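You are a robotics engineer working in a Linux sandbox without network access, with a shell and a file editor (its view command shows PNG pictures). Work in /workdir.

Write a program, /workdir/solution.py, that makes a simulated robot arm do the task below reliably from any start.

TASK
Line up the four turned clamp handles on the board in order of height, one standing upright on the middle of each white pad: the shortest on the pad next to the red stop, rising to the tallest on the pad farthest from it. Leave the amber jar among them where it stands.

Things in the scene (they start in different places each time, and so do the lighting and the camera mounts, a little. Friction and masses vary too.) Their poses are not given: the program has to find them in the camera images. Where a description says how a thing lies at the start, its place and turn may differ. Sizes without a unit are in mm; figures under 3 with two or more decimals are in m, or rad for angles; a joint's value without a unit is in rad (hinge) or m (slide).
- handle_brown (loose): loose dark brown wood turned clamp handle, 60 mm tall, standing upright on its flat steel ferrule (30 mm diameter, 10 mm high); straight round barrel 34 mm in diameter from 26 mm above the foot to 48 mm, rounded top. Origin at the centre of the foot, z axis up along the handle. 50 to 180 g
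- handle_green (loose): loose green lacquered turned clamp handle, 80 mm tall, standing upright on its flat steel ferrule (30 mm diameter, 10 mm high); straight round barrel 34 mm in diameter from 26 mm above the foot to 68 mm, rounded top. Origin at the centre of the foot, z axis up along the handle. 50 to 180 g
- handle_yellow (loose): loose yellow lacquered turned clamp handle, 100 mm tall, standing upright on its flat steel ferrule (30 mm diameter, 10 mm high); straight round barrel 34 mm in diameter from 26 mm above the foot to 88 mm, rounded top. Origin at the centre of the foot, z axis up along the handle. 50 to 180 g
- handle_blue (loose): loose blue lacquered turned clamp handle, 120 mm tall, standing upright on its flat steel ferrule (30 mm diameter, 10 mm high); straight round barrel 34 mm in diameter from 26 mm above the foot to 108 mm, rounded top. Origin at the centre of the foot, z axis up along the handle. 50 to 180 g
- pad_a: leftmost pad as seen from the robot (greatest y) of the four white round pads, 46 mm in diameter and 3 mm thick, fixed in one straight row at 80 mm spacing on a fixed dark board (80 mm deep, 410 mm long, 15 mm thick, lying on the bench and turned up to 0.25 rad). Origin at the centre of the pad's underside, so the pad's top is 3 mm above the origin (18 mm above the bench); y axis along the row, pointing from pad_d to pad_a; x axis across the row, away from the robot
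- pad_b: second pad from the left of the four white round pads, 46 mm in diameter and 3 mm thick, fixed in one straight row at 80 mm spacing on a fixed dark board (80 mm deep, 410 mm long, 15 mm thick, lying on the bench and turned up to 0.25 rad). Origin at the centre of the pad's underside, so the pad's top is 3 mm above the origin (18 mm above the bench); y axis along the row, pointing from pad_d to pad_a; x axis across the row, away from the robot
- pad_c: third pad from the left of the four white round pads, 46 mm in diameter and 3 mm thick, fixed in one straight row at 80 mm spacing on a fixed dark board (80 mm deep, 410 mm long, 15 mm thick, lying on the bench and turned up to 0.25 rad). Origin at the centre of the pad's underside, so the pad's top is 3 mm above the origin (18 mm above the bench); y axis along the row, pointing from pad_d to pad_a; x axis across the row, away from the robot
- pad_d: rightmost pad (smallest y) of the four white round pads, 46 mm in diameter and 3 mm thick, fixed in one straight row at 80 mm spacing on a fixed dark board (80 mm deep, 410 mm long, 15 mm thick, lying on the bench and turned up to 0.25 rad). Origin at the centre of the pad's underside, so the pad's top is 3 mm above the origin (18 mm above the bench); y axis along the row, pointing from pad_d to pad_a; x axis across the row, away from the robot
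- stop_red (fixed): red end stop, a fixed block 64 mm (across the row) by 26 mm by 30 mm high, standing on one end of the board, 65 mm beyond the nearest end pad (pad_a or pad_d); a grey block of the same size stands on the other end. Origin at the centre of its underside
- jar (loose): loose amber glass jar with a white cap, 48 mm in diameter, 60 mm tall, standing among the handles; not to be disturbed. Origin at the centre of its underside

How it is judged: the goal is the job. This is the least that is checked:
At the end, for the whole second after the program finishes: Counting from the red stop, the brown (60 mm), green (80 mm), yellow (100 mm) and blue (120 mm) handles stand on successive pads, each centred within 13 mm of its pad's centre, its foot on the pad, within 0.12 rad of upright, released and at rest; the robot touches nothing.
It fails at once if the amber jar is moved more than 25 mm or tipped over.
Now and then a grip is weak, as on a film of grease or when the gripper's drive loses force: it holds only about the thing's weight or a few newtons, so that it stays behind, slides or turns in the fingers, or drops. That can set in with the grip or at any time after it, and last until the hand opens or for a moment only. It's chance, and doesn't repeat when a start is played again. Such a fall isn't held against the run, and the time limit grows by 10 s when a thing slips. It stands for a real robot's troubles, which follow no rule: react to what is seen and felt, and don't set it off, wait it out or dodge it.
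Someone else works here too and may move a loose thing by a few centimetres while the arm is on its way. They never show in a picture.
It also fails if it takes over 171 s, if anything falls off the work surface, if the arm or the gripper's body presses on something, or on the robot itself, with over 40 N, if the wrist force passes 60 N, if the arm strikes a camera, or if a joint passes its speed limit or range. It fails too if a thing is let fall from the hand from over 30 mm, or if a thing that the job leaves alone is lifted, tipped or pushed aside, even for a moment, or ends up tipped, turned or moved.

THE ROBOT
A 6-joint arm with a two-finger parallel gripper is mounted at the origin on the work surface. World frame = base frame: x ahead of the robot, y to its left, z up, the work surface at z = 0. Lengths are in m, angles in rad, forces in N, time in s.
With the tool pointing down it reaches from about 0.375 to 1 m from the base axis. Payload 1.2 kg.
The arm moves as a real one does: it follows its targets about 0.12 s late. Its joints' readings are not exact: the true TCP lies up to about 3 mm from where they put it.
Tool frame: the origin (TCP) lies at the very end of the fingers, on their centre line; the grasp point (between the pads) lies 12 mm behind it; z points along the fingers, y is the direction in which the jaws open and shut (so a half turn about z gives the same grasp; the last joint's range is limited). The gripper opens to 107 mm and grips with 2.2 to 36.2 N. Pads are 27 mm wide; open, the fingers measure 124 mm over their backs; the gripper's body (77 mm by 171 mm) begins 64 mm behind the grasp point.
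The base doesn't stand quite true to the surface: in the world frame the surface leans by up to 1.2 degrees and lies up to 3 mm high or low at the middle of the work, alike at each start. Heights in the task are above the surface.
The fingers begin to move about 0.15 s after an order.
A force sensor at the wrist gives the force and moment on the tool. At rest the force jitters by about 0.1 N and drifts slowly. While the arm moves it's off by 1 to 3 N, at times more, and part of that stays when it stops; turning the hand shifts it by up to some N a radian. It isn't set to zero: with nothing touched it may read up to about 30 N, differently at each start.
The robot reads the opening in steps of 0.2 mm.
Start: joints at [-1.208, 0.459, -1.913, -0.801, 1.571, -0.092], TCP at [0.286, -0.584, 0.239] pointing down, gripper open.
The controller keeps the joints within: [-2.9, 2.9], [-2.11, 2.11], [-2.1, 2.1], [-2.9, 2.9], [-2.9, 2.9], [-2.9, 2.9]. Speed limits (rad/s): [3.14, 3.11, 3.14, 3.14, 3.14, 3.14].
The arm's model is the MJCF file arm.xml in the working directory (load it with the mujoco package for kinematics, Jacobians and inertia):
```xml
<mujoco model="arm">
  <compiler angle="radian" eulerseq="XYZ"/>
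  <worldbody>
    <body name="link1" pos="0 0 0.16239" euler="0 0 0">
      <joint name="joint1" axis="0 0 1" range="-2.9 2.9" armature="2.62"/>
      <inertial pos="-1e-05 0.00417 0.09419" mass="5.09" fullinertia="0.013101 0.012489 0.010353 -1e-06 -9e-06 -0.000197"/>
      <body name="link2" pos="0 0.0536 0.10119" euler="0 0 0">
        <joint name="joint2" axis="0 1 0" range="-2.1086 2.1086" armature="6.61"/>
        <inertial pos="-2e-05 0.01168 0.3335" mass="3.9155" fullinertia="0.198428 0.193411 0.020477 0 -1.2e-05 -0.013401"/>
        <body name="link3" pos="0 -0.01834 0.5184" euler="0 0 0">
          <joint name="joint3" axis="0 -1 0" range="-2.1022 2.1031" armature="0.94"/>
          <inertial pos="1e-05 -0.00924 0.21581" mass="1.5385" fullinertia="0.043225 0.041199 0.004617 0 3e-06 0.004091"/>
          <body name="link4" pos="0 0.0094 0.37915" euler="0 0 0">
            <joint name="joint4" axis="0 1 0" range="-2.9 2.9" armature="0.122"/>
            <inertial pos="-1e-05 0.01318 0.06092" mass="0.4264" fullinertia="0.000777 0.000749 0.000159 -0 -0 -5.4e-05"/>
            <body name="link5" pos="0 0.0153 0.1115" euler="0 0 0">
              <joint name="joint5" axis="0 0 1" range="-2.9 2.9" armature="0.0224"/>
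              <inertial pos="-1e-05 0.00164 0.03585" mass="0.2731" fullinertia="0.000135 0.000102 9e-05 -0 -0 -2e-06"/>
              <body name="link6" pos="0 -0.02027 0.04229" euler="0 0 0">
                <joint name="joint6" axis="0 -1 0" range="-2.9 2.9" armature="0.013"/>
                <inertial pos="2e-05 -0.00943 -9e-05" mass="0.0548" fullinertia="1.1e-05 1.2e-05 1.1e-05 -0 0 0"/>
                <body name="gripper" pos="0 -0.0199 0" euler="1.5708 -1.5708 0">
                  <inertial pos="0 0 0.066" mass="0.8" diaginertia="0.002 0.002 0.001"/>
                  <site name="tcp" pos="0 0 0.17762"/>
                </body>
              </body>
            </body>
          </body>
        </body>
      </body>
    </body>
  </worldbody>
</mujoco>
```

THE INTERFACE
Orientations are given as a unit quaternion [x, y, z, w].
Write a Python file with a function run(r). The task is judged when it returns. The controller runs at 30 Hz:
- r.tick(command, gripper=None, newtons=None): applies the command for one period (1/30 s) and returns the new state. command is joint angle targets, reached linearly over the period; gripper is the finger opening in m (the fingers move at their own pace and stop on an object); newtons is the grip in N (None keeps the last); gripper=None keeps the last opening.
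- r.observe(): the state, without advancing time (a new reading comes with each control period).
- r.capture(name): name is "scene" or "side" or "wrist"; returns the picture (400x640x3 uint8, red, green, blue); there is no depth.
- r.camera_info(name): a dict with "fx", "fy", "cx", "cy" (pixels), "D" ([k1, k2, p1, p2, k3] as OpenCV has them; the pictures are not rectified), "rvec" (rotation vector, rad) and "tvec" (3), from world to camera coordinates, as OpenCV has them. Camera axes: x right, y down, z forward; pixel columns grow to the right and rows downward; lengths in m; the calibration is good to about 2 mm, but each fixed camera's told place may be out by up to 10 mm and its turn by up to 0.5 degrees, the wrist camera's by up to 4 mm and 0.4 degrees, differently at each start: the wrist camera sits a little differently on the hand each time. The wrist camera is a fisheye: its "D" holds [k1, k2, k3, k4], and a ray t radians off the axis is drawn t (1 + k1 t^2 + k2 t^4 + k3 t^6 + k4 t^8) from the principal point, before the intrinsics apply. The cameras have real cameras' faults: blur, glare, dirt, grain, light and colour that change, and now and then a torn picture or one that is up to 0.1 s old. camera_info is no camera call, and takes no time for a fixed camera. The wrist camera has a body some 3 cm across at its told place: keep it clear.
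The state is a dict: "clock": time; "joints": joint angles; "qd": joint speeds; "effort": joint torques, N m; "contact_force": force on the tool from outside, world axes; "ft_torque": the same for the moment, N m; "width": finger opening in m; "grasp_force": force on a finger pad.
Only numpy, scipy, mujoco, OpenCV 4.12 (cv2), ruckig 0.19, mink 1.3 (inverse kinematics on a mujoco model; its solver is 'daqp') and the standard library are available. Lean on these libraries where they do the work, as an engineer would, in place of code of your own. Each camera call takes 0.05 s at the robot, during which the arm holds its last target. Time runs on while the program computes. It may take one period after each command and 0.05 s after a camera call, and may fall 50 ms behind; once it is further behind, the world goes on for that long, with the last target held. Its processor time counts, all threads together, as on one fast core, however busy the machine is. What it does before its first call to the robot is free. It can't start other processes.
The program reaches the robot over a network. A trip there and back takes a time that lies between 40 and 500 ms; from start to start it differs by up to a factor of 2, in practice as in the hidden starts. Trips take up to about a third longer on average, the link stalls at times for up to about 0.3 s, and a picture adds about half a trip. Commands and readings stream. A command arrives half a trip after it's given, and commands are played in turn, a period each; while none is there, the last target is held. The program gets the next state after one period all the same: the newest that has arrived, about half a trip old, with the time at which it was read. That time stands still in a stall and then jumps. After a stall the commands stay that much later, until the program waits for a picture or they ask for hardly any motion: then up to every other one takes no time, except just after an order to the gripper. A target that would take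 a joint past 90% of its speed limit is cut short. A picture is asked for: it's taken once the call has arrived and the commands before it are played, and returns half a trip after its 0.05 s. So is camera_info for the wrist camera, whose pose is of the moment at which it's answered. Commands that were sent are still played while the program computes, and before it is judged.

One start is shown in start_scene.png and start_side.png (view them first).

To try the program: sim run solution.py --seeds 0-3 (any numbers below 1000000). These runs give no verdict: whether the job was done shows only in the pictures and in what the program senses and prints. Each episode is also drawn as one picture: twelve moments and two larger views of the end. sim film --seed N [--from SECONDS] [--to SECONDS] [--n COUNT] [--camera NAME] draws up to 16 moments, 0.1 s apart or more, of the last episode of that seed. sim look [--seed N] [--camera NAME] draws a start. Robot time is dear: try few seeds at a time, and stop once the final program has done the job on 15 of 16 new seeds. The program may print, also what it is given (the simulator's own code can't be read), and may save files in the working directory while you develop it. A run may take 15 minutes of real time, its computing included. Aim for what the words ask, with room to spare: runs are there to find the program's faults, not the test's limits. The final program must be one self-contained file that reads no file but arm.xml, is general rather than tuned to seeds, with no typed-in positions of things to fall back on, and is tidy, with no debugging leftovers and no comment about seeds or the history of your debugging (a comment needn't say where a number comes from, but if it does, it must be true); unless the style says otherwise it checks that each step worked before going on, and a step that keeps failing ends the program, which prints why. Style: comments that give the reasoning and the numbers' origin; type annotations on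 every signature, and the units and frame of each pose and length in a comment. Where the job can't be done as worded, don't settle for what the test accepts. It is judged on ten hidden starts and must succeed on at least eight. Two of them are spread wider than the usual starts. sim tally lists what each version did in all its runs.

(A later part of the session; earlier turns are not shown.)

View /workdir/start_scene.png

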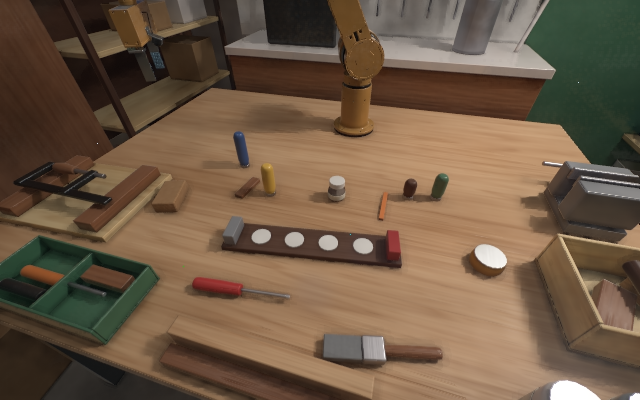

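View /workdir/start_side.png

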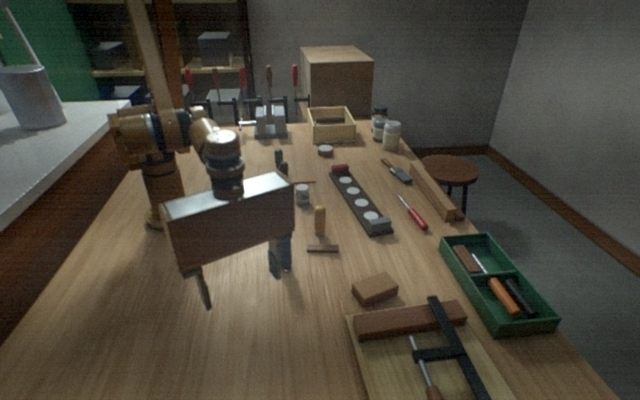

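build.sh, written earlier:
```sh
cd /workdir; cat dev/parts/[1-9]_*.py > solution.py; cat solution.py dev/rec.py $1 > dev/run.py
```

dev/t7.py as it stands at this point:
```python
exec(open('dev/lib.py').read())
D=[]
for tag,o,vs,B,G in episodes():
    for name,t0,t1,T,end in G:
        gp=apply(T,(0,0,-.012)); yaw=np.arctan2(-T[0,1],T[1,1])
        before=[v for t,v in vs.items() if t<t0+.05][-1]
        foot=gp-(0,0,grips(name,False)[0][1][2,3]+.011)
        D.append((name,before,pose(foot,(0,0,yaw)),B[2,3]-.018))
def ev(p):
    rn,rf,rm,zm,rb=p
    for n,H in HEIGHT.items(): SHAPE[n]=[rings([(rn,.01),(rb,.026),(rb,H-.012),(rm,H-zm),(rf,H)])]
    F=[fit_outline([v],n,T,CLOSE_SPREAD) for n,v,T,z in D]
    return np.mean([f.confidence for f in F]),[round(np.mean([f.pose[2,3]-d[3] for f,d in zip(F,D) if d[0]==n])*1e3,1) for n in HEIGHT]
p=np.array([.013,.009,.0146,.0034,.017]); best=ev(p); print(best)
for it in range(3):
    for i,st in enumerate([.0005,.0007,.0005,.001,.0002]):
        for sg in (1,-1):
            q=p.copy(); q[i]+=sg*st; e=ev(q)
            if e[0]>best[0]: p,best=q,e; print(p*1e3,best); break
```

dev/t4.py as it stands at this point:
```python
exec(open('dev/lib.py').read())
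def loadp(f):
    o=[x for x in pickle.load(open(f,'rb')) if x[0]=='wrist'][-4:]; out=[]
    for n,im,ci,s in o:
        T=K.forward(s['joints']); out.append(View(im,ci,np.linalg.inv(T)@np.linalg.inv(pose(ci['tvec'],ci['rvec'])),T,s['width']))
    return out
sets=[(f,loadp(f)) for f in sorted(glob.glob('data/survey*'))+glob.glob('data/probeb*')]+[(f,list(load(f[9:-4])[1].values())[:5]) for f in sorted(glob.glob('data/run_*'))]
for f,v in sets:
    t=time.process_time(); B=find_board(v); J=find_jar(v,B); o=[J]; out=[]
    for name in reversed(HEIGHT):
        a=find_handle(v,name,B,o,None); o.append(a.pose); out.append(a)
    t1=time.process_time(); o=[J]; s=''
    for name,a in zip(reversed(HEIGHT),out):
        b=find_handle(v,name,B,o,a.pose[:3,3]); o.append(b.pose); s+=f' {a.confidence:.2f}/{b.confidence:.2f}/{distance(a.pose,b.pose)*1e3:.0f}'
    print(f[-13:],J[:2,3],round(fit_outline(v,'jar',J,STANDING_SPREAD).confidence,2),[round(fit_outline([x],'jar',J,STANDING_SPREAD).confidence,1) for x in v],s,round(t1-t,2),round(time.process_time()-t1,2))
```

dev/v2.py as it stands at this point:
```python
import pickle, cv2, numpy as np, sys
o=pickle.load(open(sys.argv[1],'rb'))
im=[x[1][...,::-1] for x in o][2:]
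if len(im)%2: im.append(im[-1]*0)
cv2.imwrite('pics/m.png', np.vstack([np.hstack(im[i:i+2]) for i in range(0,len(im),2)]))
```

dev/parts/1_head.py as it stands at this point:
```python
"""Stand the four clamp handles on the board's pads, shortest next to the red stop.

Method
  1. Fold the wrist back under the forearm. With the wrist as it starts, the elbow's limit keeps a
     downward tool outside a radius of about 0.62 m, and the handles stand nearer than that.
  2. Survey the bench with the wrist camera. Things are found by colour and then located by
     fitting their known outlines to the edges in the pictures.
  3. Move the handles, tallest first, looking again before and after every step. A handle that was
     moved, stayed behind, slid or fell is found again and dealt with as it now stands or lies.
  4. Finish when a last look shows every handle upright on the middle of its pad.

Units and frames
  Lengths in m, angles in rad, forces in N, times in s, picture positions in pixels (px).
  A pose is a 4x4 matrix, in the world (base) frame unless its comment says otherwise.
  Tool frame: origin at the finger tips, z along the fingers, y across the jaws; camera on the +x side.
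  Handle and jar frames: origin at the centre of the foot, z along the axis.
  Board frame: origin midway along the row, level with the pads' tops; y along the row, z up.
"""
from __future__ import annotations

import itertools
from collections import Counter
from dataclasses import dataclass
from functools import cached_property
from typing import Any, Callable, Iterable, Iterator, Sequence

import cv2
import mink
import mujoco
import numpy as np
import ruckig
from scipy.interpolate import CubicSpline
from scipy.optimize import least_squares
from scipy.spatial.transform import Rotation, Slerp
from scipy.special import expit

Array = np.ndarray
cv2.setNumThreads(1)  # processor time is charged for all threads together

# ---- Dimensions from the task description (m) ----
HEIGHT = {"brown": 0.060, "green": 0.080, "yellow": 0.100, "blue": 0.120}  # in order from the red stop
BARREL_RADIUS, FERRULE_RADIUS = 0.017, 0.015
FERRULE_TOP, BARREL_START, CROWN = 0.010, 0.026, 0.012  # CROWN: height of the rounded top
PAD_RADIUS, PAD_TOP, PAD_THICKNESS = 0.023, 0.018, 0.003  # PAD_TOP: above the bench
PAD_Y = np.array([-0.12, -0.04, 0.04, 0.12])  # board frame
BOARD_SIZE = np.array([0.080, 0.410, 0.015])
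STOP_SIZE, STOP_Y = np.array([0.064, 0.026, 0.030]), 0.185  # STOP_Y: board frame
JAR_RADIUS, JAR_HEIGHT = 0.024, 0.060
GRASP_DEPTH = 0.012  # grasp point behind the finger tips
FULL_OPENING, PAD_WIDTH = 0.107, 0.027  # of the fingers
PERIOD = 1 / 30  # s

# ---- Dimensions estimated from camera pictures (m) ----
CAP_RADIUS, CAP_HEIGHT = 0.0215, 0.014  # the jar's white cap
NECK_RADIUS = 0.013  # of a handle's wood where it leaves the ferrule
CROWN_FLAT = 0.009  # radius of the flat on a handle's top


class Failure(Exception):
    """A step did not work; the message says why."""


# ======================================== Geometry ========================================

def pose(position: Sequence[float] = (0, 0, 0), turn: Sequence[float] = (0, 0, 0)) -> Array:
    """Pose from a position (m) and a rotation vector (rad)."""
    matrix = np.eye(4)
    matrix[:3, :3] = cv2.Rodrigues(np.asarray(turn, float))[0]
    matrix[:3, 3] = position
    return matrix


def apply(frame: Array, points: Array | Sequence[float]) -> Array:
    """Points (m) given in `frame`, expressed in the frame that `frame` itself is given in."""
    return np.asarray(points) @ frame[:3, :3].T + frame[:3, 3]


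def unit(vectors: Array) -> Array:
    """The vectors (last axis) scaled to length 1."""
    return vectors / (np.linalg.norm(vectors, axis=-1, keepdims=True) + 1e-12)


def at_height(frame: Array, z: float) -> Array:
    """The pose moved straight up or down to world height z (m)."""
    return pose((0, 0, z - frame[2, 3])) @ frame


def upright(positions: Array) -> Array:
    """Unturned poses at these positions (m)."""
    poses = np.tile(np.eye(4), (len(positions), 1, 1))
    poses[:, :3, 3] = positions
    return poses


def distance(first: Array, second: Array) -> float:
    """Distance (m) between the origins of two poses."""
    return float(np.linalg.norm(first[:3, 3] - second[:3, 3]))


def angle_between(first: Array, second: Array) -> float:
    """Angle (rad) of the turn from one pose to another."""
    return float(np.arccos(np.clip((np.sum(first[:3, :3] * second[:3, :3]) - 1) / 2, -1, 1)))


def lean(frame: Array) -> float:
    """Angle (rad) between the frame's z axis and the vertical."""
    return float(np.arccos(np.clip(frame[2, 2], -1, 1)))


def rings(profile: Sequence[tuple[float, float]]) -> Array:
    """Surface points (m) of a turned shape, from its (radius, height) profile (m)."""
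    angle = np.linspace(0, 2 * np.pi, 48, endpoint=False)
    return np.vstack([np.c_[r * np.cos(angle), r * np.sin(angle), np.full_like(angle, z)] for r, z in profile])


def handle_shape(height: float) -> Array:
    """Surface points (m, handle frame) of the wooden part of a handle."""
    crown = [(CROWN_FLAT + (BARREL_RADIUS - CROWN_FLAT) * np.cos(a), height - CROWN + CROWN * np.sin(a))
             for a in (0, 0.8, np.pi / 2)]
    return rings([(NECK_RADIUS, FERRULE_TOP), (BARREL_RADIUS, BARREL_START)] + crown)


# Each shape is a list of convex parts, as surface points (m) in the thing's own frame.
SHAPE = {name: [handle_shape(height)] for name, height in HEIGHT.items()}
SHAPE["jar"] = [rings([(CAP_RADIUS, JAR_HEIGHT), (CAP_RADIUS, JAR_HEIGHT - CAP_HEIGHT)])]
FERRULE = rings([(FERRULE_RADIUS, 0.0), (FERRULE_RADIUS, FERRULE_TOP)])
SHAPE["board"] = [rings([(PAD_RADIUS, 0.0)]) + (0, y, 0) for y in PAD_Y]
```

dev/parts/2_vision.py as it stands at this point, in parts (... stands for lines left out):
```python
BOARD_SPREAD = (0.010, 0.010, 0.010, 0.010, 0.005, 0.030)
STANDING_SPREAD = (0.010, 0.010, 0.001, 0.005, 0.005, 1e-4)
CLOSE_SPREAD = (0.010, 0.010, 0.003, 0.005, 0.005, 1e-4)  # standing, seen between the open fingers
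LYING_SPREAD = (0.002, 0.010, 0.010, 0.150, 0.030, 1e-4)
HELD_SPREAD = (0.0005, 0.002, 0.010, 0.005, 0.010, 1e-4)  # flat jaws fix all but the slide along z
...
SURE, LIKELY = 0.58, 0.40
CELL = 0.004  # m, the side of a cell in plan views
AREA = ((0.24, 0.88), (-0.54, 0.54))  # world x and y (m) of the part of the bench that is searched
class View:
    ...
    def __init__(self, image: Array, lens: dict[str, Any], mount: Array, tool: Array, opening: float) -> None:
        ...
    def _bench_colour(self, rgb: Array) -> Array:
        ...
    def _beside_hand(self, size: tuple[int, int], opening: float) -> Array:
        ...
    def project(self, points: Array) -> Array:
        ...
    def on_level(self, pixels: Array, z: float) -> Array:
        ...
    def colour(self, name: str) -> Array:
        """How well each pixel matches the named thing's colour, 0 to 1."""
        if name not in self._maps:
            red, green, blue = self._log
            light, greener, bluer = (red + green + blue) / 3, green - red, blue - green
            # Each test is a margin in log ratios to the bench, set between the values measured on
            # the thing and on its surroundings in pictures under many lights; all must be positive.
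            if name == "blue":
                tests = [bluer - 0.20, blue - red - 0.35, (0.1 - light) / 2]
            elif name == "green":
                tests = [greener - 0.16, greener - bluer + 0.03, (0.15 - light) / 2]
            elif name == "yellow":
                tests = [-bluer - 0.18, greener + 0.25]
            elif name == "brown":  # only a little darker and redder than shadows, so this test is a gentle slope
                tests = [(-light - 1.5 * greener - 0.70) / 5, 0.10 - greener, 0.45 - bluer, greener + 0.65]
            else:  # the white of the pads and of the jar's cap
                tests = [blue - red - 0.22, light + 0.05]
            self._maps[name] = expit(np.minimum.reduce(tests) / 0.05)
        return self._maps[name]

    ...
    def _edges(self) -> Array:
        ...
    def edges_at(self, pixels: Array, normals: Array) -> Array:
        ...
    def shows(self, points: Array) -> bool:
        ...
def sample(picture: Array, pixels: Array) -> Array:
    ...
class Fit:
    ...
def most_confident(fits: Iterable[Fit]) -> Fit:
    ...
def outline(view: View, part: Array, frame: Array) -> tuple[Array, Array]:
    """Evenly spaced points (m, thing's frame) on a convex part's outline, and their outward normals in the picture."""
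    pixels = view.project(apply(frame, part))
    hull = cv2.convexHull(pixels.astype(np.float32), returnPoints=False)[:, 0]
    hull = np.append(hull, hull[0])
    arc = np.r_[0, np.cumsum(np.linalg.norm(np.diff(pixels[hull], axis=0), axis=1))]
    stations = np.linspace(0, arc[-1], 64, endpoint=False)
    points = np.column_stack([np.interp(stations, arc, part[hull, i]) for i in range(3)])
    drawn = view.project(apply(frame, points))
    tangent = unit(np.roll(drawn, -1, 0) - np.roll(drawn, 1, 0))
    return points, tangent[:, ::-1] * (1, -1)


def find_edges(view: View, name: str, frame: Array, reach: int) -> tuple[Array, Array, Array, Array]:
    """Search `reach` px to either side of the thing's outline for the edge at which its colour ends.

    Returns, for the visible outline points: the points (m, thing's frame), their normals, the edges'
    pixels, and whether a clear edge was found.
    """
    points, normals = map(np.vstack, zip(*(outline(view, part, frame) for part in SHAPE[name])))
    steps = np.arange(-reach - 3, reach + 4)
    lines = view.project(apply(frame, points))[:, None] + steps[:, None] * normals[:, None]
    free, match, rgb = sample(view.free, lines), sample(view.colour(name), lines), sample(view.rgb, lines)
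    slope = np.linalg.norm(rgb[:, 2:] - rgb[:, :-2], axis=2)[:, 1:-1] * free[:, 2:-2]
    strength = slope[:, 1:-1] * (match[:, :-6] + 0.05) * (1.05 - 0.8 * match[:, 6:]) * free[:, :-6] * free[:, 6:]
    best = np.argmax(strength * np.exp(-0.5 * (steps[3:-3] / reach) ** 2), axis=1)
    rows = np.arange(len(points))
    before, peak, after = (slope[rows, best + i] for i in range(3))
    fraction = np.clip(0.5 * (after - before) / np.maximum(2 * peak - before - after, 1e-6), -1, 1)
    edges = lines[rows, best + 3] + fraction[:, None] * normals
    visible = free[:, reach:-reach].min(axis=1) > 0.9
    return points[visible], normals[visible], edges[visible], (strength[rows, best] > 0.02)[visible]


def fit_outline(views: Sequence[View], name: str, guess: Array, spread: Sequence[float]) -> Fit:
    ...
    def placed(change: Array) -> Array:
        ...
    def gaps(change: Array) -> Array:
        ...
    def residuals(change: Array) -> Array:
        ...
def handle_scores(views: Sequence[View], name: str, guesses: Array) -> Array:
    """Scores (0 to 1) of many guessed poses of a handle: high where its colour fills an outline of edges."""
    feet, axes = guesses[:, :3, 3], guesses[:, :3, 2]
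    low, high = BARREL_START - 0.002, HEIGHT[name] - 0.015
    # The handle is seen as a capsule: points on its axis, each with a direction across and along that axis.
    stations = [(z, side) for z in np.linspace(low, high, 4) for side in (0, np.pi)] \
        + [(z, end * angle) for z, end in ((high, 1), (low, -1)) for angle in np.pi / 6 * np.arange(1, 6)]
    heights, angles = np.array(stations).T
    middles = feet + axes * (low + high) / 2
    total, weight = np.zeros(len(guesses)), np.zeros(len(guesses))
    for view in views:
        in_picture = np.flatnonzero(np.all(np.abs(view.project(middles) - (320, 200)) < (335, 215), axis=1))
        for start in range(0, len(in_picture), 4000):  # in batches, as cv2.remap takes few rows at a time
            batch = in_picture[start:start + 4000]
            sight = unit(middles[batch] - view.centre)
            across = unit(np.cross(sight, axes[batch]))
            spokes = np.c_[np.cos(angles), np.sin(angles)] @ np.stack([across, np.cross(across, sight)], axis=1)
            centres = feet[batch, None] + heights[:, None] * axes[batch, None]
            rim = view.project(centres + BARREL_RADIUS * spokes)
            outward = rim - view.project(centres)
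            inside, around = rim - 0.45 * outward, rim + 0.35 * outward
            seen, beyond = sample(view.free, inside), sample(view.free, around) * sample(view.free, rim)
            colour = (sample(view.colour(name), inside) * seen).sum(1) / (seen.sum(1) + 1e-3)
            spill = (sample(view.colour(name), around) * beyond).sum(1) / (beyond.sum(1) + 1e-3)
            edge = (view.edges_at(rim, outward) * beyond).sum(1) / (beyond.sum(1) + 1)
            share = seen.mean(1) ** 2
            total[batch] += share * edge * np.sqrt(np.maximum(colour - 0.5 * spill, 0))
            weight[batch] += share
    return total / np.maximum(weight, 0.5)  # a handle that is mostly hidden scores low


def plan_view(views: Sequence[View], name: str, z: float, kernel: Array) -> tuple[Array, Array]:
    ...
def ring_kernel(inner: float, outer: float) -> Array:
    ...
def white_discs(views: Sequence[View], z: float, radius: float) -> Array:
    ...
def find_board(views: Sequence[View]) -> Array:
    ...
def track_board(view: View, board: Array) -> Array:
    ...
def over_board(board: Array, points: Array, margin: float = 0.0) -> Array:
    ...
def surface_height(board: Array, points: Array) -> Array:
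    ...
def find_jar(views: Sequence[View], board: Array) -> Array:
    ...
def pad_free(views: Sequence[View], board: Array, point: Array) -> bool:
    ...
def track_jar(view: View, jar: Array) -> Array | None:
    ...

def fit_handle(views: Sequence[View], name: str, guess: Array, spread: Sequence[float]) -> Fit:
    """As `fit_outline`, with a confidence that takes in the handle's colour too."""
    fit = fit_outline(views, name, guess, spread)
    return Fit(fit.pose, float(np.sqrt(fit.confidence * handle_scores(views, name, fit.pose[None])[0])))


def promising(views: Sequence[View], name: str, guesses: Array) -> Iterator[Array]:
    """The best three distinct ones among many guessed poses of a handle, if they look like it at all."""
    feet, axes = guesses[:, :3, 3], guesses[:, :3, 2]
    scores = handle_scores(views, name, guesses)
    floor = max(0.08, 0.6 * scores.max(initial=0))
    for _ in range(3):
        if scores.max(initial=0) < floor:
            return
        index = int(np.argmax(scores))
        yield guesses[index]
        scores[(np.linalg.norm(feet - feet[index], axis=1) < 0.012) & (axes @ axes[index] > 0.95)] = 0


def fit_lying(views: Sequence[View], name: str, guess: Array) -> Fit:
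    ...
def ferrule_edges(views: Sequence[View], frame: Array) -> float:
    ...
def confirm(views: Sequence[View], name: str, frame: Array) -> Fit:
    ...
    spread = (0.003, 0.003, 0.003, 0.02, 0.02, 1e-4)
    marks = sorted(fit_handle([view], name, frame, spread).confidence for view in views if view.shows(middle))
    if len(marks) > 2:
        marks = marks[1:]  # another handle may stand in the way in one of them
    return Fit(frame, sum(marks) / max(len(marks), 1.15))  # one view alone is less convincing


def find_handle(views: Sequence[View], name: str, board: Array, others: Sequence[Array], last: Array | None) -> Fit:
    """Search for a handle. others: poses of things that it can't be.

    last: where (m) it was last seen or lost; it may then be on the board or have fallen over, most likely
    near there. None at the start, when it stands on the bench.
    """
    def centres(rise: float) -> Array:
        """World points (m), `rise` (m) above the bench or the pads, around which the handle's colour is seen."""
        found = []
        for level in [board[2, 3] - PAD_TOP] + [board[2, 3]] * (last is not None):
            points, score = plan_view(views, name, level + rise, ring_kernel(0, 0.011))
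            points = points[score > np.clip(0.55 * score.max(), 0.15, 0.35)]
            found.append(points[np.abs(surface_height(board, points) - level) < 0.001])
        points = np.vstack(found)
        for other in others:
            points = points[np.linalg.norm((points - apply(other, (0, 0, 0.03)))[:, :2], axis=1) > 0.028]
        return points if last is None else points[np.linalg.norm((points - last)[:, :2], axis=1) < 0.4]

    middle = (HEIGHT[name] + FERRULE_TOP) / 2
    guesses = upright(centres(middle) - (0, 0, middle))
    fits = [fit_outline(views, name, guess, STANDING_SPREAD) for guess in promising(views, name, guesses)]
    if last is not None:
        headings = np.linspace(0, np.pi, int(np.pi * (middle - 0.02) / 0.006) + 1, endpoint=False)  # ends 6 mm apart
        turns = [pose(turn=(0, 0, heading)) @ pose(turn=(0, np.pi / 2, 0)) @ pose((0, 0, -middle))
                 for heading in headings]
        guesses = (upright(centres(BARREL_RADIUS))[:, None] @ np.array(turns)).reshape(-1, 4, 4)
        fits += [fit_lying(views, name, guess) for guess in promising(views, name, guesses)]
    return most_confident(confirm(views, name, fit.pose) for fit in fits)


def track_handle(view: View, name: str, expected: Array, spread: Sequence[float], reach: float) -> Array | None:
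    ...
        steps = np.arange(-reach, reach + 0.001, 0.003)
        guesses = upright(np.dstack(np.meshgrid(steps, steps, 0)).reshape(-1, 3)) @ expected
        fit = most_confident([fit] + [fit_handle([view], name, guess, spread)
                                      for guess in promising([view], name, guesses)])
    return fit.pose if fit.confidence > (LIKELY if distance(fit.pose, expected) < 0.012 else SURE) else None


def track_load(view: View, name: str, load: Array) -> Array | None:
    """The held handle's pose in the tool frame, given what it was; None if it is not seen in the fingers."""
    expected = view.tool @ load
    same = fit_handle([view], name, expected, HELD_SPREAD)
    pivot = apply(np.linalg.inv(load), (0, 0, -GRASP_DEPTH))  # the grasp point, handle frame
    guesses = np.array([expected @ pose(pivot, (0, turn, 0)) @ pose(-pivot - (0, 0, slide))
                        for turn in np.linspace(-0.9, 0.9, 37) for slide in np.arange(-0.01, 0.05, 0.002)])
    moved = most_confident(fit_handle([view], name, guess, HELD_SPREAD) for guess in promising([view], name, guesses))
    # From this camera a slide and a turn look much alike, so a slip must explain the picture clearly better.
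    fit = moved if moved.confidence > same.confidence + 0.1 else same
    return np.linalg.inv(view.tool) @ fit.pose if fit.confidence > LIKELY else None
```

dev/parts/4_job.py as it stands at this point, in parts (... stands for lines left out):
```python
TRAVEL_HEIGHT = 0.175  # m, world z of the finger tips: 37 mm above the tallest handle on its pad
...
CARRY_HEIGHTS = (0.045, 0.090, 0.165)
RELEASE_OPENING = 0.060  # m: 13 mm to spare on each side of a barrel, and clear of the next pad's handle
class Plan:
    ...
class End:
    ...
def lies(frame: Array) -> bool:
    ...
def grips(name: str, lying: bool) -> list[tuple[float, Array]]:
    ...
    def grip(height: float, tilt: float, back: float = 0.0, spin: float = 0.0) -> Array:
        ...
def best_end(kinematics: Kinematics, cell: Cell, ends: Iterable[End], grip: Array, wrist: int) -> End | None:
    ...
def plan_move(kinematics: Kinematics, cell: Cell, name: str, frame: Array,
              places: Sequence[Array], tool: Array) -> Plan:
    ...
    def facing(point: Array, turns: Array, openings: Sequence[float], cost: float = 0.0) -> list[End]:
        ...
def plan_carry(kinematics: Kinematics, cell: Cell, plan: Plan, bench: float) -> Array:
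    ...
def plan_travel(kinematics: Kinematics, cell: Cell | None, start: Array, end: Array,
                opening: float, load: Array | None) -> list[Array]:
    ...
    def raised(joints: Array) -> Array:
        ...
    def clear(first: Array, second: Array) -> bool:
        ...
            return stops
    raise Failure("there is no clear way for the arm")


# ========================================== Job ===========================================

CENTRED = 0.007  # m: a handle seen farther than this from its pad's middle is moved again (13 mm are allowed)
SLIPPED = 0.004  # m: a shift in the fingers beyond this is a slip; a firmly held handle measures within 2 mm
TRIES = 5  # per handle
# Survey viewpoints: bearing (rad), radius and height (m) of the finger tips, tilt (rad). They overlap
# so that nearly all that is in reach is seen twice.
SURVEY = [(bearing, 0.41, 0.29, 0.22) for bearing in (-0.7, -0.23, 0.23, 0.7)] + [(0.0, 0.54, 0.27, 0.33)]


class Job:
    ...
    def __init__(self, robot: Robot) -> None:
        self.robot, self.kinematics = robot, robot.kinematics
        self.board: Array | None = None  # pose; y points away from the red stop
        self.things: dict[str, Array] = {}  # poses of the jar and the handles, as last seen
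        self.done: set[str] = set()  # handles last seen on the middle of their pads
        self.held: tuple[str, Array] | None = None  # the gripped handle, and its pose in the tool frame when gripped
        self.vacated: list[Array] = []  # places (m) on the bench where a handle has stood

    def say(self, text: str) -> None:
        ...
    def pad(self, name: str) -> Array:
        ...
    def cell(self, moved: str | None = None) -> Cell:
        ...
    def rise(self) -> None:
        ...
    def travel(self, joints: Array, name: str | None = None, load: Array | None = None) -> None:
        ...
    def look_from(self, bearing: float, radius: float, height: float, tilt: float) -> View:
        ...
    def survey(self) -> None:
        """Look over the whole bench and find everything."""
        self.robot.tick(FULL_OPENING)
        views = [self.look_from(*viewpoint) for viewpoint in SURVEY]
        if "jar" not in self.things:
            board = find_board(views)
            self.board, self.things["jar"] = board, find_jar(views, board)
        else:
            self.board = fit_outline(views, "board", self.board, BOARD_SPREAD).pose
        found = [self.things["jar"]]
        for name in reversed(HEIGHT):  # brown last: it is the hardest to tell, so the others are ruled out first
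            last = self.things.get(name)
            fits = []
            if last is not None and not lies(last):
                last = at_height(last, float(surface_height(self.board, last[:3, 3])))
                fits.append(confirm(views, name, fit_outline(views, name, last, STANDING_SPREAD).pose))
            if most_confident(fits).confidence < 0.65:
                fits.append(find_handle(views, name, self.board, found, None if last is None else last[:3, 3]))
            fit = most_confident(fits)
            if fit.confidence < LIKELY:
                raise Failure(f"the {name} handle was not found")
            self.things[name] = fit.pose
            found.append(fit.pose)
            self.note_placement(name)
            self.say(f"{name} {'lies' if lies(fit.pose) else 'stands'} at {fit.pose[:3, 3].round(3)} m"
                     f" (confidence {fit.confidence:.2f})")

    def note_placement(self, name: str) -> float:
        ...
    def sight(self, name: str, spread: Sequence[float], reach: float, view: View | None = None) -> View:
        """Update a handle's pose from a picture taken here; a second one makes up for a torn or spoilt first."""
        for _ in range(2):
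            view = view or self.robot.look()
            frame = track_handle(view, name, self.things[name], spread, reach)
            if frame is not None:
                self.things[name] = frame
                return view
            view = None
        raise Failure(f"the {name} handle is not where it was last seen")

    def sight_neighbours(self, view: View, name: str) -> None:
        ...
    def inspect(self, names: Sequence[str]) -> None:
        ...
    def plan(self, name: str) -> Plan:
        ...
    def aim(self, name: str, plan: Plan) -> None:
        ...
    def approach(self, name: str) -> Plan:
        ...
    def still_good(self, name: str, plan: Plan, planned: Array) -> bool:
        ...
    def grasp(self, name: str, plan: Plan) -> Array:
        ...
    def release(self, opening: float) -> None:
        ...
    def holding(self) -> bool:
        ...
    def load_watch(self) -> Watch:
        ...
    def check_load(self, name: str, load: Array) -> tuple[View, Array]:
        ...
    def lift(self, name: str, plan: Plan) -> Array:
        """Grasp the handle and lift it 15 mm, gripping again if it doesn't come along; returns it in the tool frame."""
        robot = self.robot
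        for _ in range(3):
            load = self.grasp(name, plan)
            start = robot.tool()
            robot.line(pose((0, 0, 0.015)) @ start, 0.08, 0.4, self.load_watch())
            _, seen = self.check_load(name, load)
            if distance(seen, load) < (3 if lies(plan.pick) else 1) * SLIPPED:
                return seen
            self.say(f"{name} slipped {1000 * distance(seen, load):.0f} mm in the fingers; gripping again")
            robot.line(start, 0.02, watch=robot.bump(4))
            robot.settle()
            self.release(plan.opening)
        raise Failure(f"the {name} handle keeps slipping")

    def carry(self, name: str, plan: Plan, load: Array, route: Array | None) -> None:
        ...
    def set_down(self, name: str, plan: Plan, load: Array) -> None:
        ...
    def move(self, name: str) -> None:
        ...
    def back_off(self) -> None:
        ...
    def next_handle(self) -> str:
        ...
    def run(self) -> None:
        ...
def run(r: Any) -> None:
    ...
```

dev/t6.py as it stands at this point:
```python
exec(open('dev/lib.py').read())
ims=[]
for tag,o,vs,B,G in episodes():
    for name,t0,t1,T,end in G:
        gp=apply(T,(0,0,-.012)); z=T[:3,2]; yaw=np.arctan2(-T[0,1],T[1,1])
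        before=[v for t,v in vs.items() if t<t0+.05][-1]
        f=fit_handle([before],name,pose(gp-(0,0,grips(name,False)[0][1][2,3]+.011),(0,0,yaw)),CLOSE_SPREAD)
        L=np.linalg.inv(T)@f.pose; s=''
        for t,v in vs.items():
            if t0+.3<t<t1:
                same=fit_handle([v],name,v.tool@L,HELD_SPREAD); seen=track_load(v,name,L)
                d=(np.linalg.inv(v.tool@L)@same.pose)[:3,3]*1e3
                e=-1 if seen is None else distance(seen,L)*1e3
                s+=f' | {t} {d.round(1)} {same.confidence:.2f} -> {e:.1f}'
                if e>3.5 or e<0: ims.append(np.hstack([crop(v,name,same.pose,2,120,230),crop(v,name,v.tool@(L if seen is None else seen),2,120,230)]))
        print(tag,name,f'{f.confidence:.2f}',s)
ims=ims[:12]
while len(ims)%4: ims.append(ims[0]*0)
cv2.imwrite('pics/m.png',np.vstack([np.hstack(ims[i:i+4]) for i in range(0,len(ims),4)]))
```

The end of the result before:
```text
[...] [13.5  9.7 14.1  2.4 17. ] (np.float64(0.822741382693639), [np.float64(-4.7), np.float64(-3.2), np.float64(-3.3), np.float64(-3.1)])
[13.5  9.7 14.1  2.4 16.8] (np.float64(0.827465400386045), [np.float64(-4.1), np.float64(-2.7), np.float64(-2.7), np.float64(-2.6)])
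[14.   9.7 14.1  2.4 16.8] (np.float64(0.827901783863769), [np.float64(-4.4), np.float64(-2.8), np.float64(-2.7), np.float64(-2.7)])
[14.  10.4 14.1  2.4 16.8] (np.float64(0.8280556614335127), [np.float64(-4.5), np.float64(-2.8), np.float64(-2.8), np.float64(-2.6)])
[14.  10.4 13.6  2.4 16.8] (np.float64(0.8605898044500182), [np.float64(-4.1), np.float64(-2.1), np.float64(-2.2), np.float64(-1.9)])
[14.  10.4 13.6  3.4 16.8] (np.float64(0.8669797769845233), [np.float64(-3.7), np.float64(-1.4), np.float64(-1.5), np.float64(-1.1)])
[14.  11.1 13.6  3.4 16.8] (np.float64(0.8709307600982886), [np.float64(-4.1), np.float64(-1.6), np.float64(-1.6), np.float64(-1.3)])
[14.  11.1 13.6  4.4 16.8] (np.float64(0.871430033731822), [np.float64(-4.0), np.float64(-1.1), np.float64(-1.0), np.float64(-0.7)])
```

```bash
cd /workdir; cat > dev/t7b.py <<'E'
exec(open('dev/t7.py').read().split('p=np.array')[0])
for rn in (.0135,.014,.0145):
    for rf in (.0105,.011,.0115,.012): print(rn,rf,ev([rn,rf,rf,0,.017]))
E
python dev/t7b.py | sed 's/np.float64//g'; cat > dev/t8.py <<'E'
exec(open('dev/t4.py').read().split('for f,v in sets')[0])
S={n:[] for n in HEIGHT}; bg=[]
for f,vv in sets:
    B=find_board(vv); o=[find_jar(vv,B)]
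    for name in reversed(HEIGHT):
        T=find_handle(vv,name,B,o,None).pose
        if '223164259' in f and name=='green': T=fit_outline(vv,name,pose(np.r_[vv[4].on_level(np.array([[525,37.]]),.05)[0,:2],0]),STANDING_SPREAD).pose; print(T[:3,3])
        o.append(T)
        for v in vv:
            P=apply(T,[(0,0,z) for z in np.linspace(.03,HEIGHT[name]-.01,5)])
            if v.shows(P):
                r_,g_,b_=np.log(sample(v.rgb,v.project(P[None]))[0]).T; S[name].append(np.median([(r_+g_+b_)/3,g_-r_,b_-g_],axis=1))
    for v in vv:
        r_,g_,b_=[x[:230:10,::10].ravel() for x in v._log]; bg.append(np.c_[(r_+g_+b_)/3,g_-r_,b_-g_])
bg=np.vstack(bg); im=np.full((700,1400,3),255,np.uint8)
def P(x,y,k): return (int(350+700*k+x*420),int(350-y*420))
def Q(c): return P(c[1],c[2],0),P(c[1],c[0]*.6+.3,1)
for c in bg[::3]:
    for p in Q(c): cv2.circle(im,p,1,(190,190,190),-1)
for n,col in dict(brown=(20,50,120),green=(0,170,0),yellow=(0,200,230),blue=(255,0,0)).items():
    for c in S[n]:
        for p in Q(c): cv2.circle(im,p,4,col,-1)
for k in (0,1):
    for x in np.arange(-.8,.81,.2): cv2.line(im,P(x,-.8,k),P(x,.8,k),(0,0,0) if abs(x)<.01 else (220,220,255))
for y in np.arange(-.8,.81,.2): cv2.line(im,P(-.8,y,0),P(.8,y,0),(0,0,0) if abs(y)<.01 else (220,220,255))
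for y in np.arange(-1.6,.81,.2): cv2.line(im,P(-.8,y*.6+.3,1),P(.8,y*.6+.3,1),(0,0,0) if abs(y)<.01 else (220,220,255))
cv2.imwrite('pics/m.png',im)
E
python dev/t8.py
```

View /workdir/pics/m.png

```text
0.0135 0.0105 ((0.7910826095758204), [(-3.8), (-1.1), (-1.2), (-0.9)])
0.0135 0.011 ((0.8107158004551294), [(-4.2), (-1.4), (-1.5), (-1.2)])
0.0135 0.0115 ((0.8246520954715585), [(-4.6), (-1.8), (-1.8), (-1.4)])
0.0135 0.012 ((0.8435087139228508), [(-5.1), (-2.4), (-2.3), (-2.0)])
0.014 0.0105 ((0.8133329212383686), [(-4.1), (-1.1), (-1.0), (-0.7)])
0.014 0.011 ((0.8345659479577797), [(-4.6), (-1.4), (-1.4), (-0.9)])
0.014 0.0115 ((0.8457006181229623), [(-4.9), (-1.9), (-1.6), (-1.3)])
0.014 0.012 ((0.8521691717623078), [(-5.4), (-2.4), (-2.2), (-1.9)])
0.0145 0.0105 ((0.8239841681446972), [(-4.2), (-1.1), (-1.0), (-0.7)])
0.0145 0.011 ((0.8417163031152654), [(-4.6), (-1.5), (-1.4), (-0.8)])
0.0145 0.0115 ((0.8445579255127722), [(-5.2), (-2.0), (-1.8), (-1.4)])
0.0145 0.012 ((0.8579923810562833), [(-5.8), (-2.4), (-2.1), (-1.8)])
[ 0.4844  0.2003 -0.0007]
```

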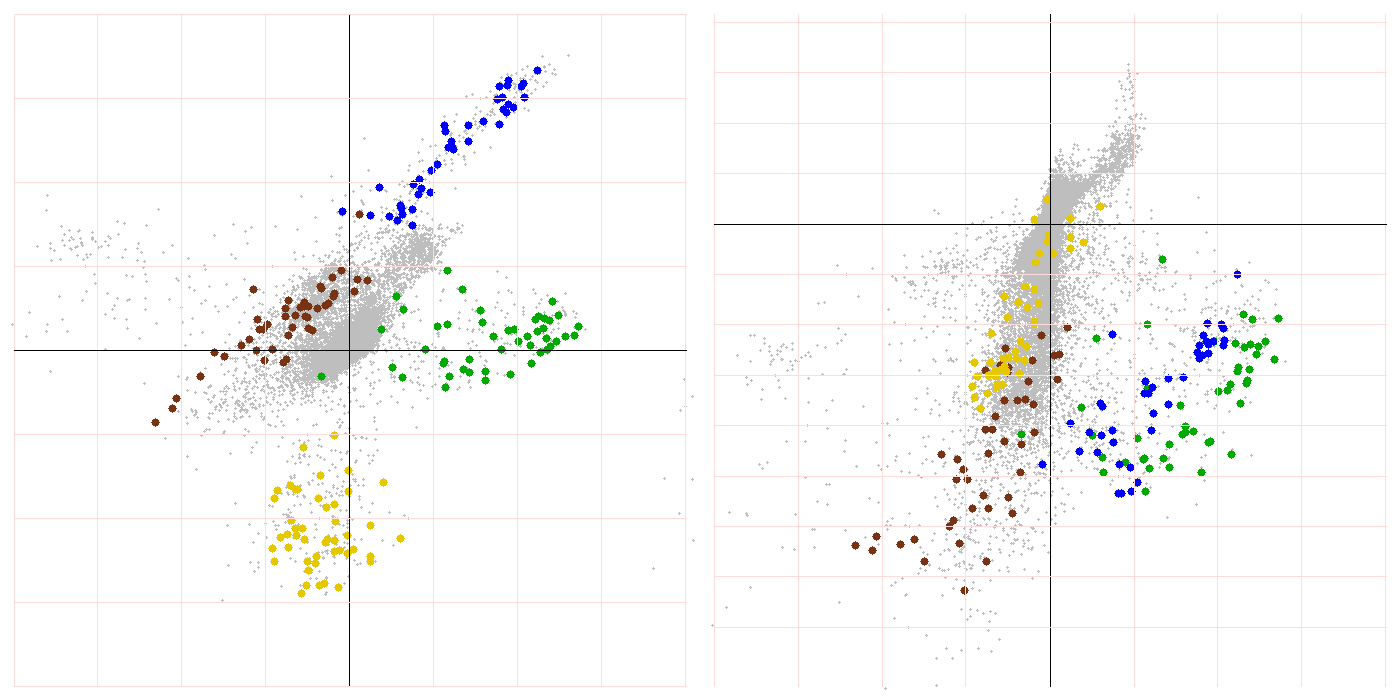

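```bash
cd /workdir; python - <<'E'
s=open('dev/parts/1_head.py').read()
s=s.replace("NECK_RADIUS = 0.013","NECK_RADIUS = 0.014").replace("CROWN_FLAT = 0.009","CROWN_FLAT = 0.011")
a=s.index("    crown = [("); b=s.index("# Each shape")
s=s[:a]+'''    return rings([(NECK_RADIUS, FERRULE_TOP), (BARREL_RADIUS, BARREL_START), (BARREL_RADIUS, height - CROWN),
                  (CROWN_FLAT + 0.0026, height - 0.0035), (CROWN_FLAT, height)])


'''+s[b:]
open('dev/parts/1_head.py','w').write(s)
s=open('dev/parts/2_vision.py').read()
s=s.replace("[bluer - 0.20, blue - red - 0.35, (0.1 - light) / 2]","[bluer - 0.20, blue - red - 0.28, (0.1 - light) / 2]")
s=s.replace("tests = [greener - 0.16, greener - bluer + 0.03, (0.15 - light) / 2]","tests = [greener - 0.15 * light - 0.16, greener - bluer + 0.10, (0.1 - light) / 2]")
s=s.replace("colour - 0.5 * spill","colour - stray * spill").replace("    middles = feet + axes","    stray = 0.5 if name == \"brown\" else 1.2  # how much its colour counts against it outside; the board is brown too\n    middles = feet + axes")
s=s.replace("score > np.clip(0.55 * score.max(), 0.15, 0.35)]","(score > (0.28 if name == \"brown\" else 0.15)) & (np.hypot(points[..., 0], points[..., 1]) < REACH)]")
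s=s.replace("AREA = (","REACH = 0.85  # m from the base axis: handles are not looked for beyond this\nAREA = (")
s=s.replace("        return points if last is None else points[np.linalg.norm((points - last)[:, :2], axis=1) < 0.4]","        return points")
s=s.replace('''guesses: Array) -> Iterator[Array]:
    """The best three distinct ones among many guessed poses of a handle, if they look like it at all."""''','''guesses: Array,
              count: int = 3, apart: float = 0.012) -> Iterator[Array]:
    """The best few among many guessed poses of a handle, `apart` (m) from each other or differently turned."""''')
s=s.replace("for _ in range(3):\n        if scores","for _ in range(count):\n        if scores").replace("axis=1) < 0.012) & (axes","axis=1) < apart) & (axes").replace("max(0.08, 0.6 * scores","max(0.08, 0.5 * scores")
s=s.replace('''others: Sequence[Array], last: Array | None) -> Fit:
    """Search for a handle. others: poses of things that it can't be.

    last: where (m) it was last seen or lost; it may then be on the board or have fallen over, most likely
    near there. None at the start, when it stands on the bench.
    """''','''others: Sequence[Array], anyhow: bool) -> list[Fit]:
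    """Search the bench for a standing handle; returns all likely matches.

    others: poses of things that it can't be; anyhow: it may also be on the board, or have fallen over.
    """''').replace("[board[2, 3]] * (last is not None)","[board[2, 3]] * anyhow").replace("    if last is not None:\n        headings","    if anyhow:\n        headings")
s=s.replace("STANDING_SPREAD) for guess in promising(views, name, guesses)]","STANDING_SPREAD) for guess in promising(views, name, guesses, 4, 0.025)]").replace("guess) for guess in promising(views, name, guesses)]","guess) for guess in promising(views, name, guesses, 4, 0.025)]")
s=s.replace("return most_confident(confirm(views, name, fit.pose) for fit in fits)","return [confirm(views, name, fit.pose) for fit in fits]")
a=s.index("def track_load")
s=s[:a]+'''def track_load(view: View, name: str, load: Array) -> Array | None:
    """The held handle's pose in the tool frame, given what it was; None if it is not seen in the fingers."""
    def likely(fit: Fit) -> float:
        """From this camera a slide and a turn look much alike, so the plainer story is favoured."""
        return fit.confidence - 0.5 * angle_between(fit.pose, expected) ** 0.5 * 0.3 - 0.1 * (fit is not same)

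    same = fit_handle([view], name, view.tool @ load, HELD_SPREAD)
    best = same
    if same.confidence < 0.6:
        expected = view.tool @ load @ pose((0, (np.linalg.inv(view.tool @ load) @ same.pose)[1, 3], 0))
        pivot = apply(np.linalg.inv(load), (0, 0, -GRASP_DEPTH))  # the grasp point, handle frame
        fits = [same]
        for turns in ([0.0], np.linspace(-0.9, 0.9, 37)):
            guesses = np.array([expected @ pose(pivot, (0, turn, 0)) @ pose(-pivot - (0, 0, slide))
                                for turn in turns for slide in np.arange(-0.004, 0.05, 0.002)])
            fits += [fit_handle([view], name, guess, HELD_SPREAD) for guess in promising([view], name, guesses, 2)]
        best = max(fits, key=likely)
    return np.linalg.inv(view.tool) @ best.pose if best.confidence > LIKELY else None


def slip(before: Array, after: Array) -> float:
    """How far (m) a handle's foot moved along the jaws between two poses in the tool frame."""
    return float(np.linalg.norm((after - before)[[0, 2], 3]))

'''
s=s.replace("0.5 * angle_between(fit.pose, expected) ** 0.5 * 0.3 - 0.1 * (fit is not same)","0.12 * (fit is not same) - 0.12 * (angle_between(fit.pose, same.pose) > 0.04)")
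open('dev/parts/2_vision.py','w').write(s)
s=open('dev/parts/4_job.py').read()
s=s.replace("distance(seen, load)","slip(load, seen)")
s=s.replace('''                fits.append(find_handle(views, name, self.board, found, None if last is None else last[:3, 3]))
''','''                fits += find_handle(views, name, self.board, found, last is not None)
            for fit in fits:
                fit.confidence *= 0.8 ** sum(distance(fit.pose, miss) < 0.03 for miss in self.missed[name])
''')
s=s.replace('''        self.vacated: list''','''        self.missed: dict[str, list[Array]] = {name: [] for name in HEIGHT}  # poses that a closer look disproved
        self.vacated: list''')
s=s.replace('''        raise Failure(f"the {name} handle is not where''','''        self.missed[name].append(self.things[name])
        raise Failure(f"the {name} handle is not where''')
s=s.replace("SLIPPED = 0.004  # m: a shift in the fingers beyond this is a slip; a firmly held handle measures within 2 mm","SLIPPED = 0.005  # m: a shift in the fingers beyond this is a slip; firmly held handles measured up to 4 mm")
open('dev/parts/4_job.py','w').write(s)
s=open('dev/t4.py').read().replace("a=find_handle(v,name,B,o,None); o.append(a.pose); out.append(a)","A=find_handle(v,name,B,o,False); a=most_confident(A); o.append(a.pose); out.append(a)").replace("b=find_handle(v,name,B,o,a.pose[:3,3]); o.append(b.pose); s+=f' {a.confidence:.2f}/{b.confidence:.2f}/{distance(a.pose,b.pose)*1e3:.0f}'","b=most_confident(x for x in find_handle(v,name,B,o,True) if distance(x.pose,a.pose)>.006); o.append(a.pose); s+=f' {a.confidence:.2f}/{b.confidence:.2f}/{distance(a.pose,b.pose)*1e3:3.0f}'").replace("[round(fit_outline([x],'jar',J,STANDING_SPREAD).confidence,1) for x in v],","")
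open('dev/t4.py','w').write(s)
s=open('dev/t6.py').read().replace("distance(seen,L)","slip(L,seen)").replace("s+=f' | {t} {d.round(1)} {same.confidence:.2f} -> {e:.1f}'","""sim=[track_load(v,name,L@pose((0,0,dz))) for dz in (.006,.010,.02)]; sim=['--' if x is None else round(slip(L,x)*1e3) for x in sim]
                s+=f' | {d[2]:4.1f} {same.confidence:.2f} -> {e:.1f} {sim}'""")
open('dev/t6.py','w').write(s)
E
sh dev/build.sh; python dev/t4.py & python dev/t6.py > t6.txt; wait; cat t6.txt
```

```text
472239263.pkl [ 0.4914 -0.0102] 0.88  0.86/0.63/574 0.81/0.50/ 29 0.80/0.58/ 32 0.88/0.72/ 37 1.43 7.93
521830543.pkl [ 0.4002 -0.0183] 0.5  0.92/0.56/ 29 0.88/0.55/ 25 0.84/0.65/ 26 0.88/0.67/ 39 1.95 8.78
616291725.pkl [0.4782 0.0335] 0.82  0.92/0.66/297 0.85/0.60/ 30 0.79/0.67/ 35 0.86/0.84/  9 1.96 8.74
056639151.pkl [0.4224 0.0195] 0.88  0.82/0.61/261 0.66/0.61/ 24 0.79/0.74/203 0.85/0.73/ 45 2.07 8.3
758476611.pkl [ 0.4531 -0.0407] 0.69  0.87/0.67/509 0.83/0.53/ 28 0.88/0.64/453 0.90/0.66/186 2.16 8.48
058706255.pkl [ 0.4074 -0.0058] 0.6  0.84/0.52/451 0.82/0.52/ 25 0.73/0.72/662 0.84/0.67/289 2.57 7.96
201342471.pkl [ 0.4587 -0.0238] 0.63  0.86/0.62/367 0.75/0.49/ 26 0.72/0.62/ 29 0.71/0.54/315 1.86 7.43
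223164054.pkl [ 0.3464 -0.1195] 0.79  0.88/0.52/354 0.82/0.52/ 26 0.86/0.57/ 28 0.86/0.68/ 34 2.84 8.9
223164259.pkl [ 0.4434 -0.0043] 0.78  0.80/0.44/411 0.78/0.44/ 29 0.75/0.69/397 0.70/0.66/ 26 2.25 8.3
223175555.pkl [0.4545 0.0377] 0.72  0.86/0.60/441 0.81/0.46/ 27 0.85/0.58/218 0.78/0.65/ 31 2.27 9.42
223214767.pkl [0.4589 0.0286] 0.61  0.85/0.69/305 0.80/0.44/ 30 0.86/0.72/524 0.74/0.64/ 28 2.17 9.34
718058170.pkl [0.4105 0.0023] 0.81  0.85/0.57/480 0.79/0.42/ 29 0.77/0.65/118 0.71/0.62/403 2.46 9.62
839218146.pkl [ 0.4364 -0.0237] 0.52  0.84/0.61/590 0.81/0.42/ 28 0.81/0.58/ 28 0.89/0.73/ 30 2.53 9.16
839218177.pkl [0.4106 0.0189] 0.78  0.87/0.65/467 0.73/0.40/ 28 0.83/0.60/248 0.87/0.66/ 38 2.33 9.59
839375052.pkl [0.4839 0.0344] 0.73  0.84/0.52/ 27 0.87/0.56/ 29 0.83/0.60/419 0.82/0.59/ 36 2.69 10.36
839441769.pkl [ 0.4184 -0.1261] 0.63  0.89/0.59/642 0.83/0.43/386 0.84/0.71/547 0.80/0.60/360 2.31 9.84
223164054 blue 0.87  | -0.5 0.89 -> 0.5 [0, 0, 7] |  0.1 0.83 -> 0.3 [0, 0, 1]
223164054 yellow 0.81  | -0.3 0.74 -> 0.3 [0, 0, 0] | -0.2 0.75 -> 0.3 [0, 0, 1]
223164054 green 0.90  |  0.1 0.66 -> 0.2 [0, 0, 0] |  0.1 0.55 -> 0.2 [0, 0, 0]
223164054 brown 0.74  |  0.3 0.65 -> 0.4 [0, 0, 0]
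223164054 brown 0.70  |  0.2 0.65 -> 0.3 [0, 0, 0]
223164054 brown 0.73  |  0.4 0.71 -> 0.4 [0, 0, 0]
223164054 brown 0.75  | -0.3 0.69 -> 0.4 [0, 0, 0] | -0.5 0.73 -> 0.7 [1, 1, 1]
223164259 blue 0.72  | -1.0 0.73 -> 1.0 [1, 5, 5] | -0.2 0.86 -> 0.5 [0, 0, 3]
223164259 blue 0.83  | -0.8 0.76 -> 0.8 [1, 1, 1] | -0.9 0.77 -> 0.9 [1, 1, 6]
223164259 yellow 0.83  | -0.2 0.77 -> 0.3 [0, 0, 0] | -0.6 0.67 -> 0.7 [1, 1, 1]
223164259 brown 0.90  |  0.1 0.83 -> 0.4 [0, 0, 0]
223164259 brown 0.90  |  0.0 0.84 -> 0.5 [0, 0, 0] | -0.3 0.64 -> 0.5 [0, 0, 0]
223175555 blue 0.87  | -0.6 0.76 -> 0.6 [0, 0, 6] | -0.3 0.75 -> 0.3 [0, 0, 0]
223175555 yellow 0.73  | -0.2 0.67 -> 0.2 [0, 0, 1] |  0.0 0.67 -> 0.1 [0, 0, 0]
223175555 green 0.84  | -0.9 0.67 -> 0.9 [1, 1, 1] | -0.8 0.64 -> 0.9 [1, 0, 1]
223175555 brown 0.81  | -0.1 0.75 -> 0.2 [0, 0, 0]
223175555 brown 0.83  | -0.1 0.76 -> 0.1 [0, 0, 0] | -0.0 0.72 -> 0.2 [0, 0, 10]
223214767 blue 0.80  |  0.2 0.79 -> 0.2 [0, 0, 6] |  0.1 0.80 -> 0.3 [0, 0, 0]
223214767 yellow 0.83  | -0.1 0.75 -> 0.1 [0, 0, 1] |  0.0 0.80 -> 0.2 [0, 0, 0]
223214767 green 0.78  | -0.3 0.53 -> 0.3 [0, 0, 0] | -0.3 0.58 -> 0.4 [0, 0, 0]
223214767 brown 0.86  | -0.0 0.79 -> 0.0 [0, 0, 0] | -0.3 0.69 -> 0.5 [0, 1, 1]
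718058170 blue 0.79  | -0.1 0.76 -> 0.2 [2, 2, 0] | -0.7 0.78 -> 0.7 [0, 1, 1] | -0.4 0.76 -> 0.5 [0, 0, 1]
718058170 yellow 0.83  |  0.0 0.58 -> 0.1 [0, 0, 1] | -0.1 0.63 -> 0.1 [0, 0, 0] | -6.3 0.69 -> 6.3 [6, 6, 6]
718058170 green 0.81  | -0.2 0.60 -> 0.2 [0, 0, 0] | -0.8 0.66 -> 0.8 [1, 1, 1] | -5.3 0.76 -> 5.3 [5, 5, 5]
718058170 brown 0.79  | -0.1 0.72 -> 0.2 [0, 0, 0] | -0.1 0.78 -> 0.1 [0, 0, 0] | -0.3 0.80 -> 0.3 [0, 0, 0]
839218146 blue 0.85  | -1.5 0.79 -> 1.5 [1, 1, 2] | -1.9 0.83 -> 1.9 [0, 2, 5] | -1.9 0.74 -> 1.8 [2, 1, 0]
839218146 yellow 0.86  | -0.6 0.78 -> 0.6 [1, 1, 0] | -0.3 0.78 -> 0.3 [0, 0, 1] | -0.3 0.76 -> 0.3 [0, 0, 0]
839218146 green 0.82  |  0.0 0.67 -> 0.0 [0, 0, 0] | -0.0 0.66 -> 0.1 [0, 0, 0] |  0.1 0.65 -> 0.1 [0, 0, 0]
839218146 brown 0.87  |  0.0 0.77 -> 0.1 [0, 0, 0] | -0.1 0.75 -> 0.2 [0, 11, 11] | -0.1 0.70 -> 0.2 [5, 11, 3]
839218177 blue 0.83  | -1.7 0.74 -> 1.7 [2, 2, 2] | -2.4 0.84 -> 2.4 [2, 2, 1] | -0.8 0.80 -> 0.8 [1, 1, 1]
839218177 yellow 0.85  | -0.1 0.79 -> 0.1 [0, 0, 0] | -0.4 0.77 -> 0.4 [0, 0, 0] |  0.4 0.74 -> 0.5 [0, 1, 0]
839218177 green 0.86  | -0.3 0.62 -> 0.4 [1, 0, 0] |  0.1 0.60 -> 0.1 [0, 0, 0] |  0.0 0.61 -> 0.1 [0, 0, 0]
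839218177 brown 0.85  | -0.4 0.80 -> 0.5 [0, 0, 0] | -0.6 0.74 -> 0.6 [1, 0, 1] | -0.5 0.73 -> 0.5 [0, 0, 0]
839375052 blue 0.86  | -0.5 0.81 -> 0.5 [1, 1, 1] | -0.7 0.86 -> 0.7 [1, 1, 5] | -1.8 0.78 -> 1.8 [2, 0, 0]
839375052 yellow 0.88  | -0.6 0.75 -> 0.6 [1, 1, 1] | -0.3 0.78 -> 0.3 [0, 0, 1] | -0.5 0.75 -> 0.5 [1, 0, 1]
839375052 green 0.86  |  0.2 0.70 -> 0.2 [0, 0, 0] |  0.2 0.78 -> 0.3 [0, 0, 0] |  0.6 0.53 -> 0.6 [1, 1, 10]
839375052 brown 0.64  | -1.0 0.37 -> 14.4 [9, 9, 9] | -1.0 0.53 -> 1.0 [8, 1, 1] | -1.1 0.47 -> 1.1 [9, 9, 9]
839441769 blue 0.84  | -0.6 0.70 -> 0.6 [0, 0, 0] | -1.2 0.83 -> 1.2 [1, 1, 3] | -1.4 0.82 -> 1.4 [1, 1, 1]
839441769 yellow 0.82  | -0.1 0.71 -> 0.1 [0, 0, 0] | -0.1 0.74 -> 0.1 [0, 0, 0] | -0.2 0.69 -> 0.2 [0, 0, 0]
839441769 green 0.82  | -1.0 0.71 -> 1.0 [1, 1, 1] | -1.0 0.73 -> 1.1 [1, 1, 1] | -0.7 0.64 -> 0.7 [1, 1, 1]
839441769 brown 0.59  |  0.0 0.57 -> 0.3 [0, 0, 0] |  0.3 0.65 -> 0.5 [1, 0, 1] | -0.1 0.74 -> 0.1 [0, 0, 0]
```

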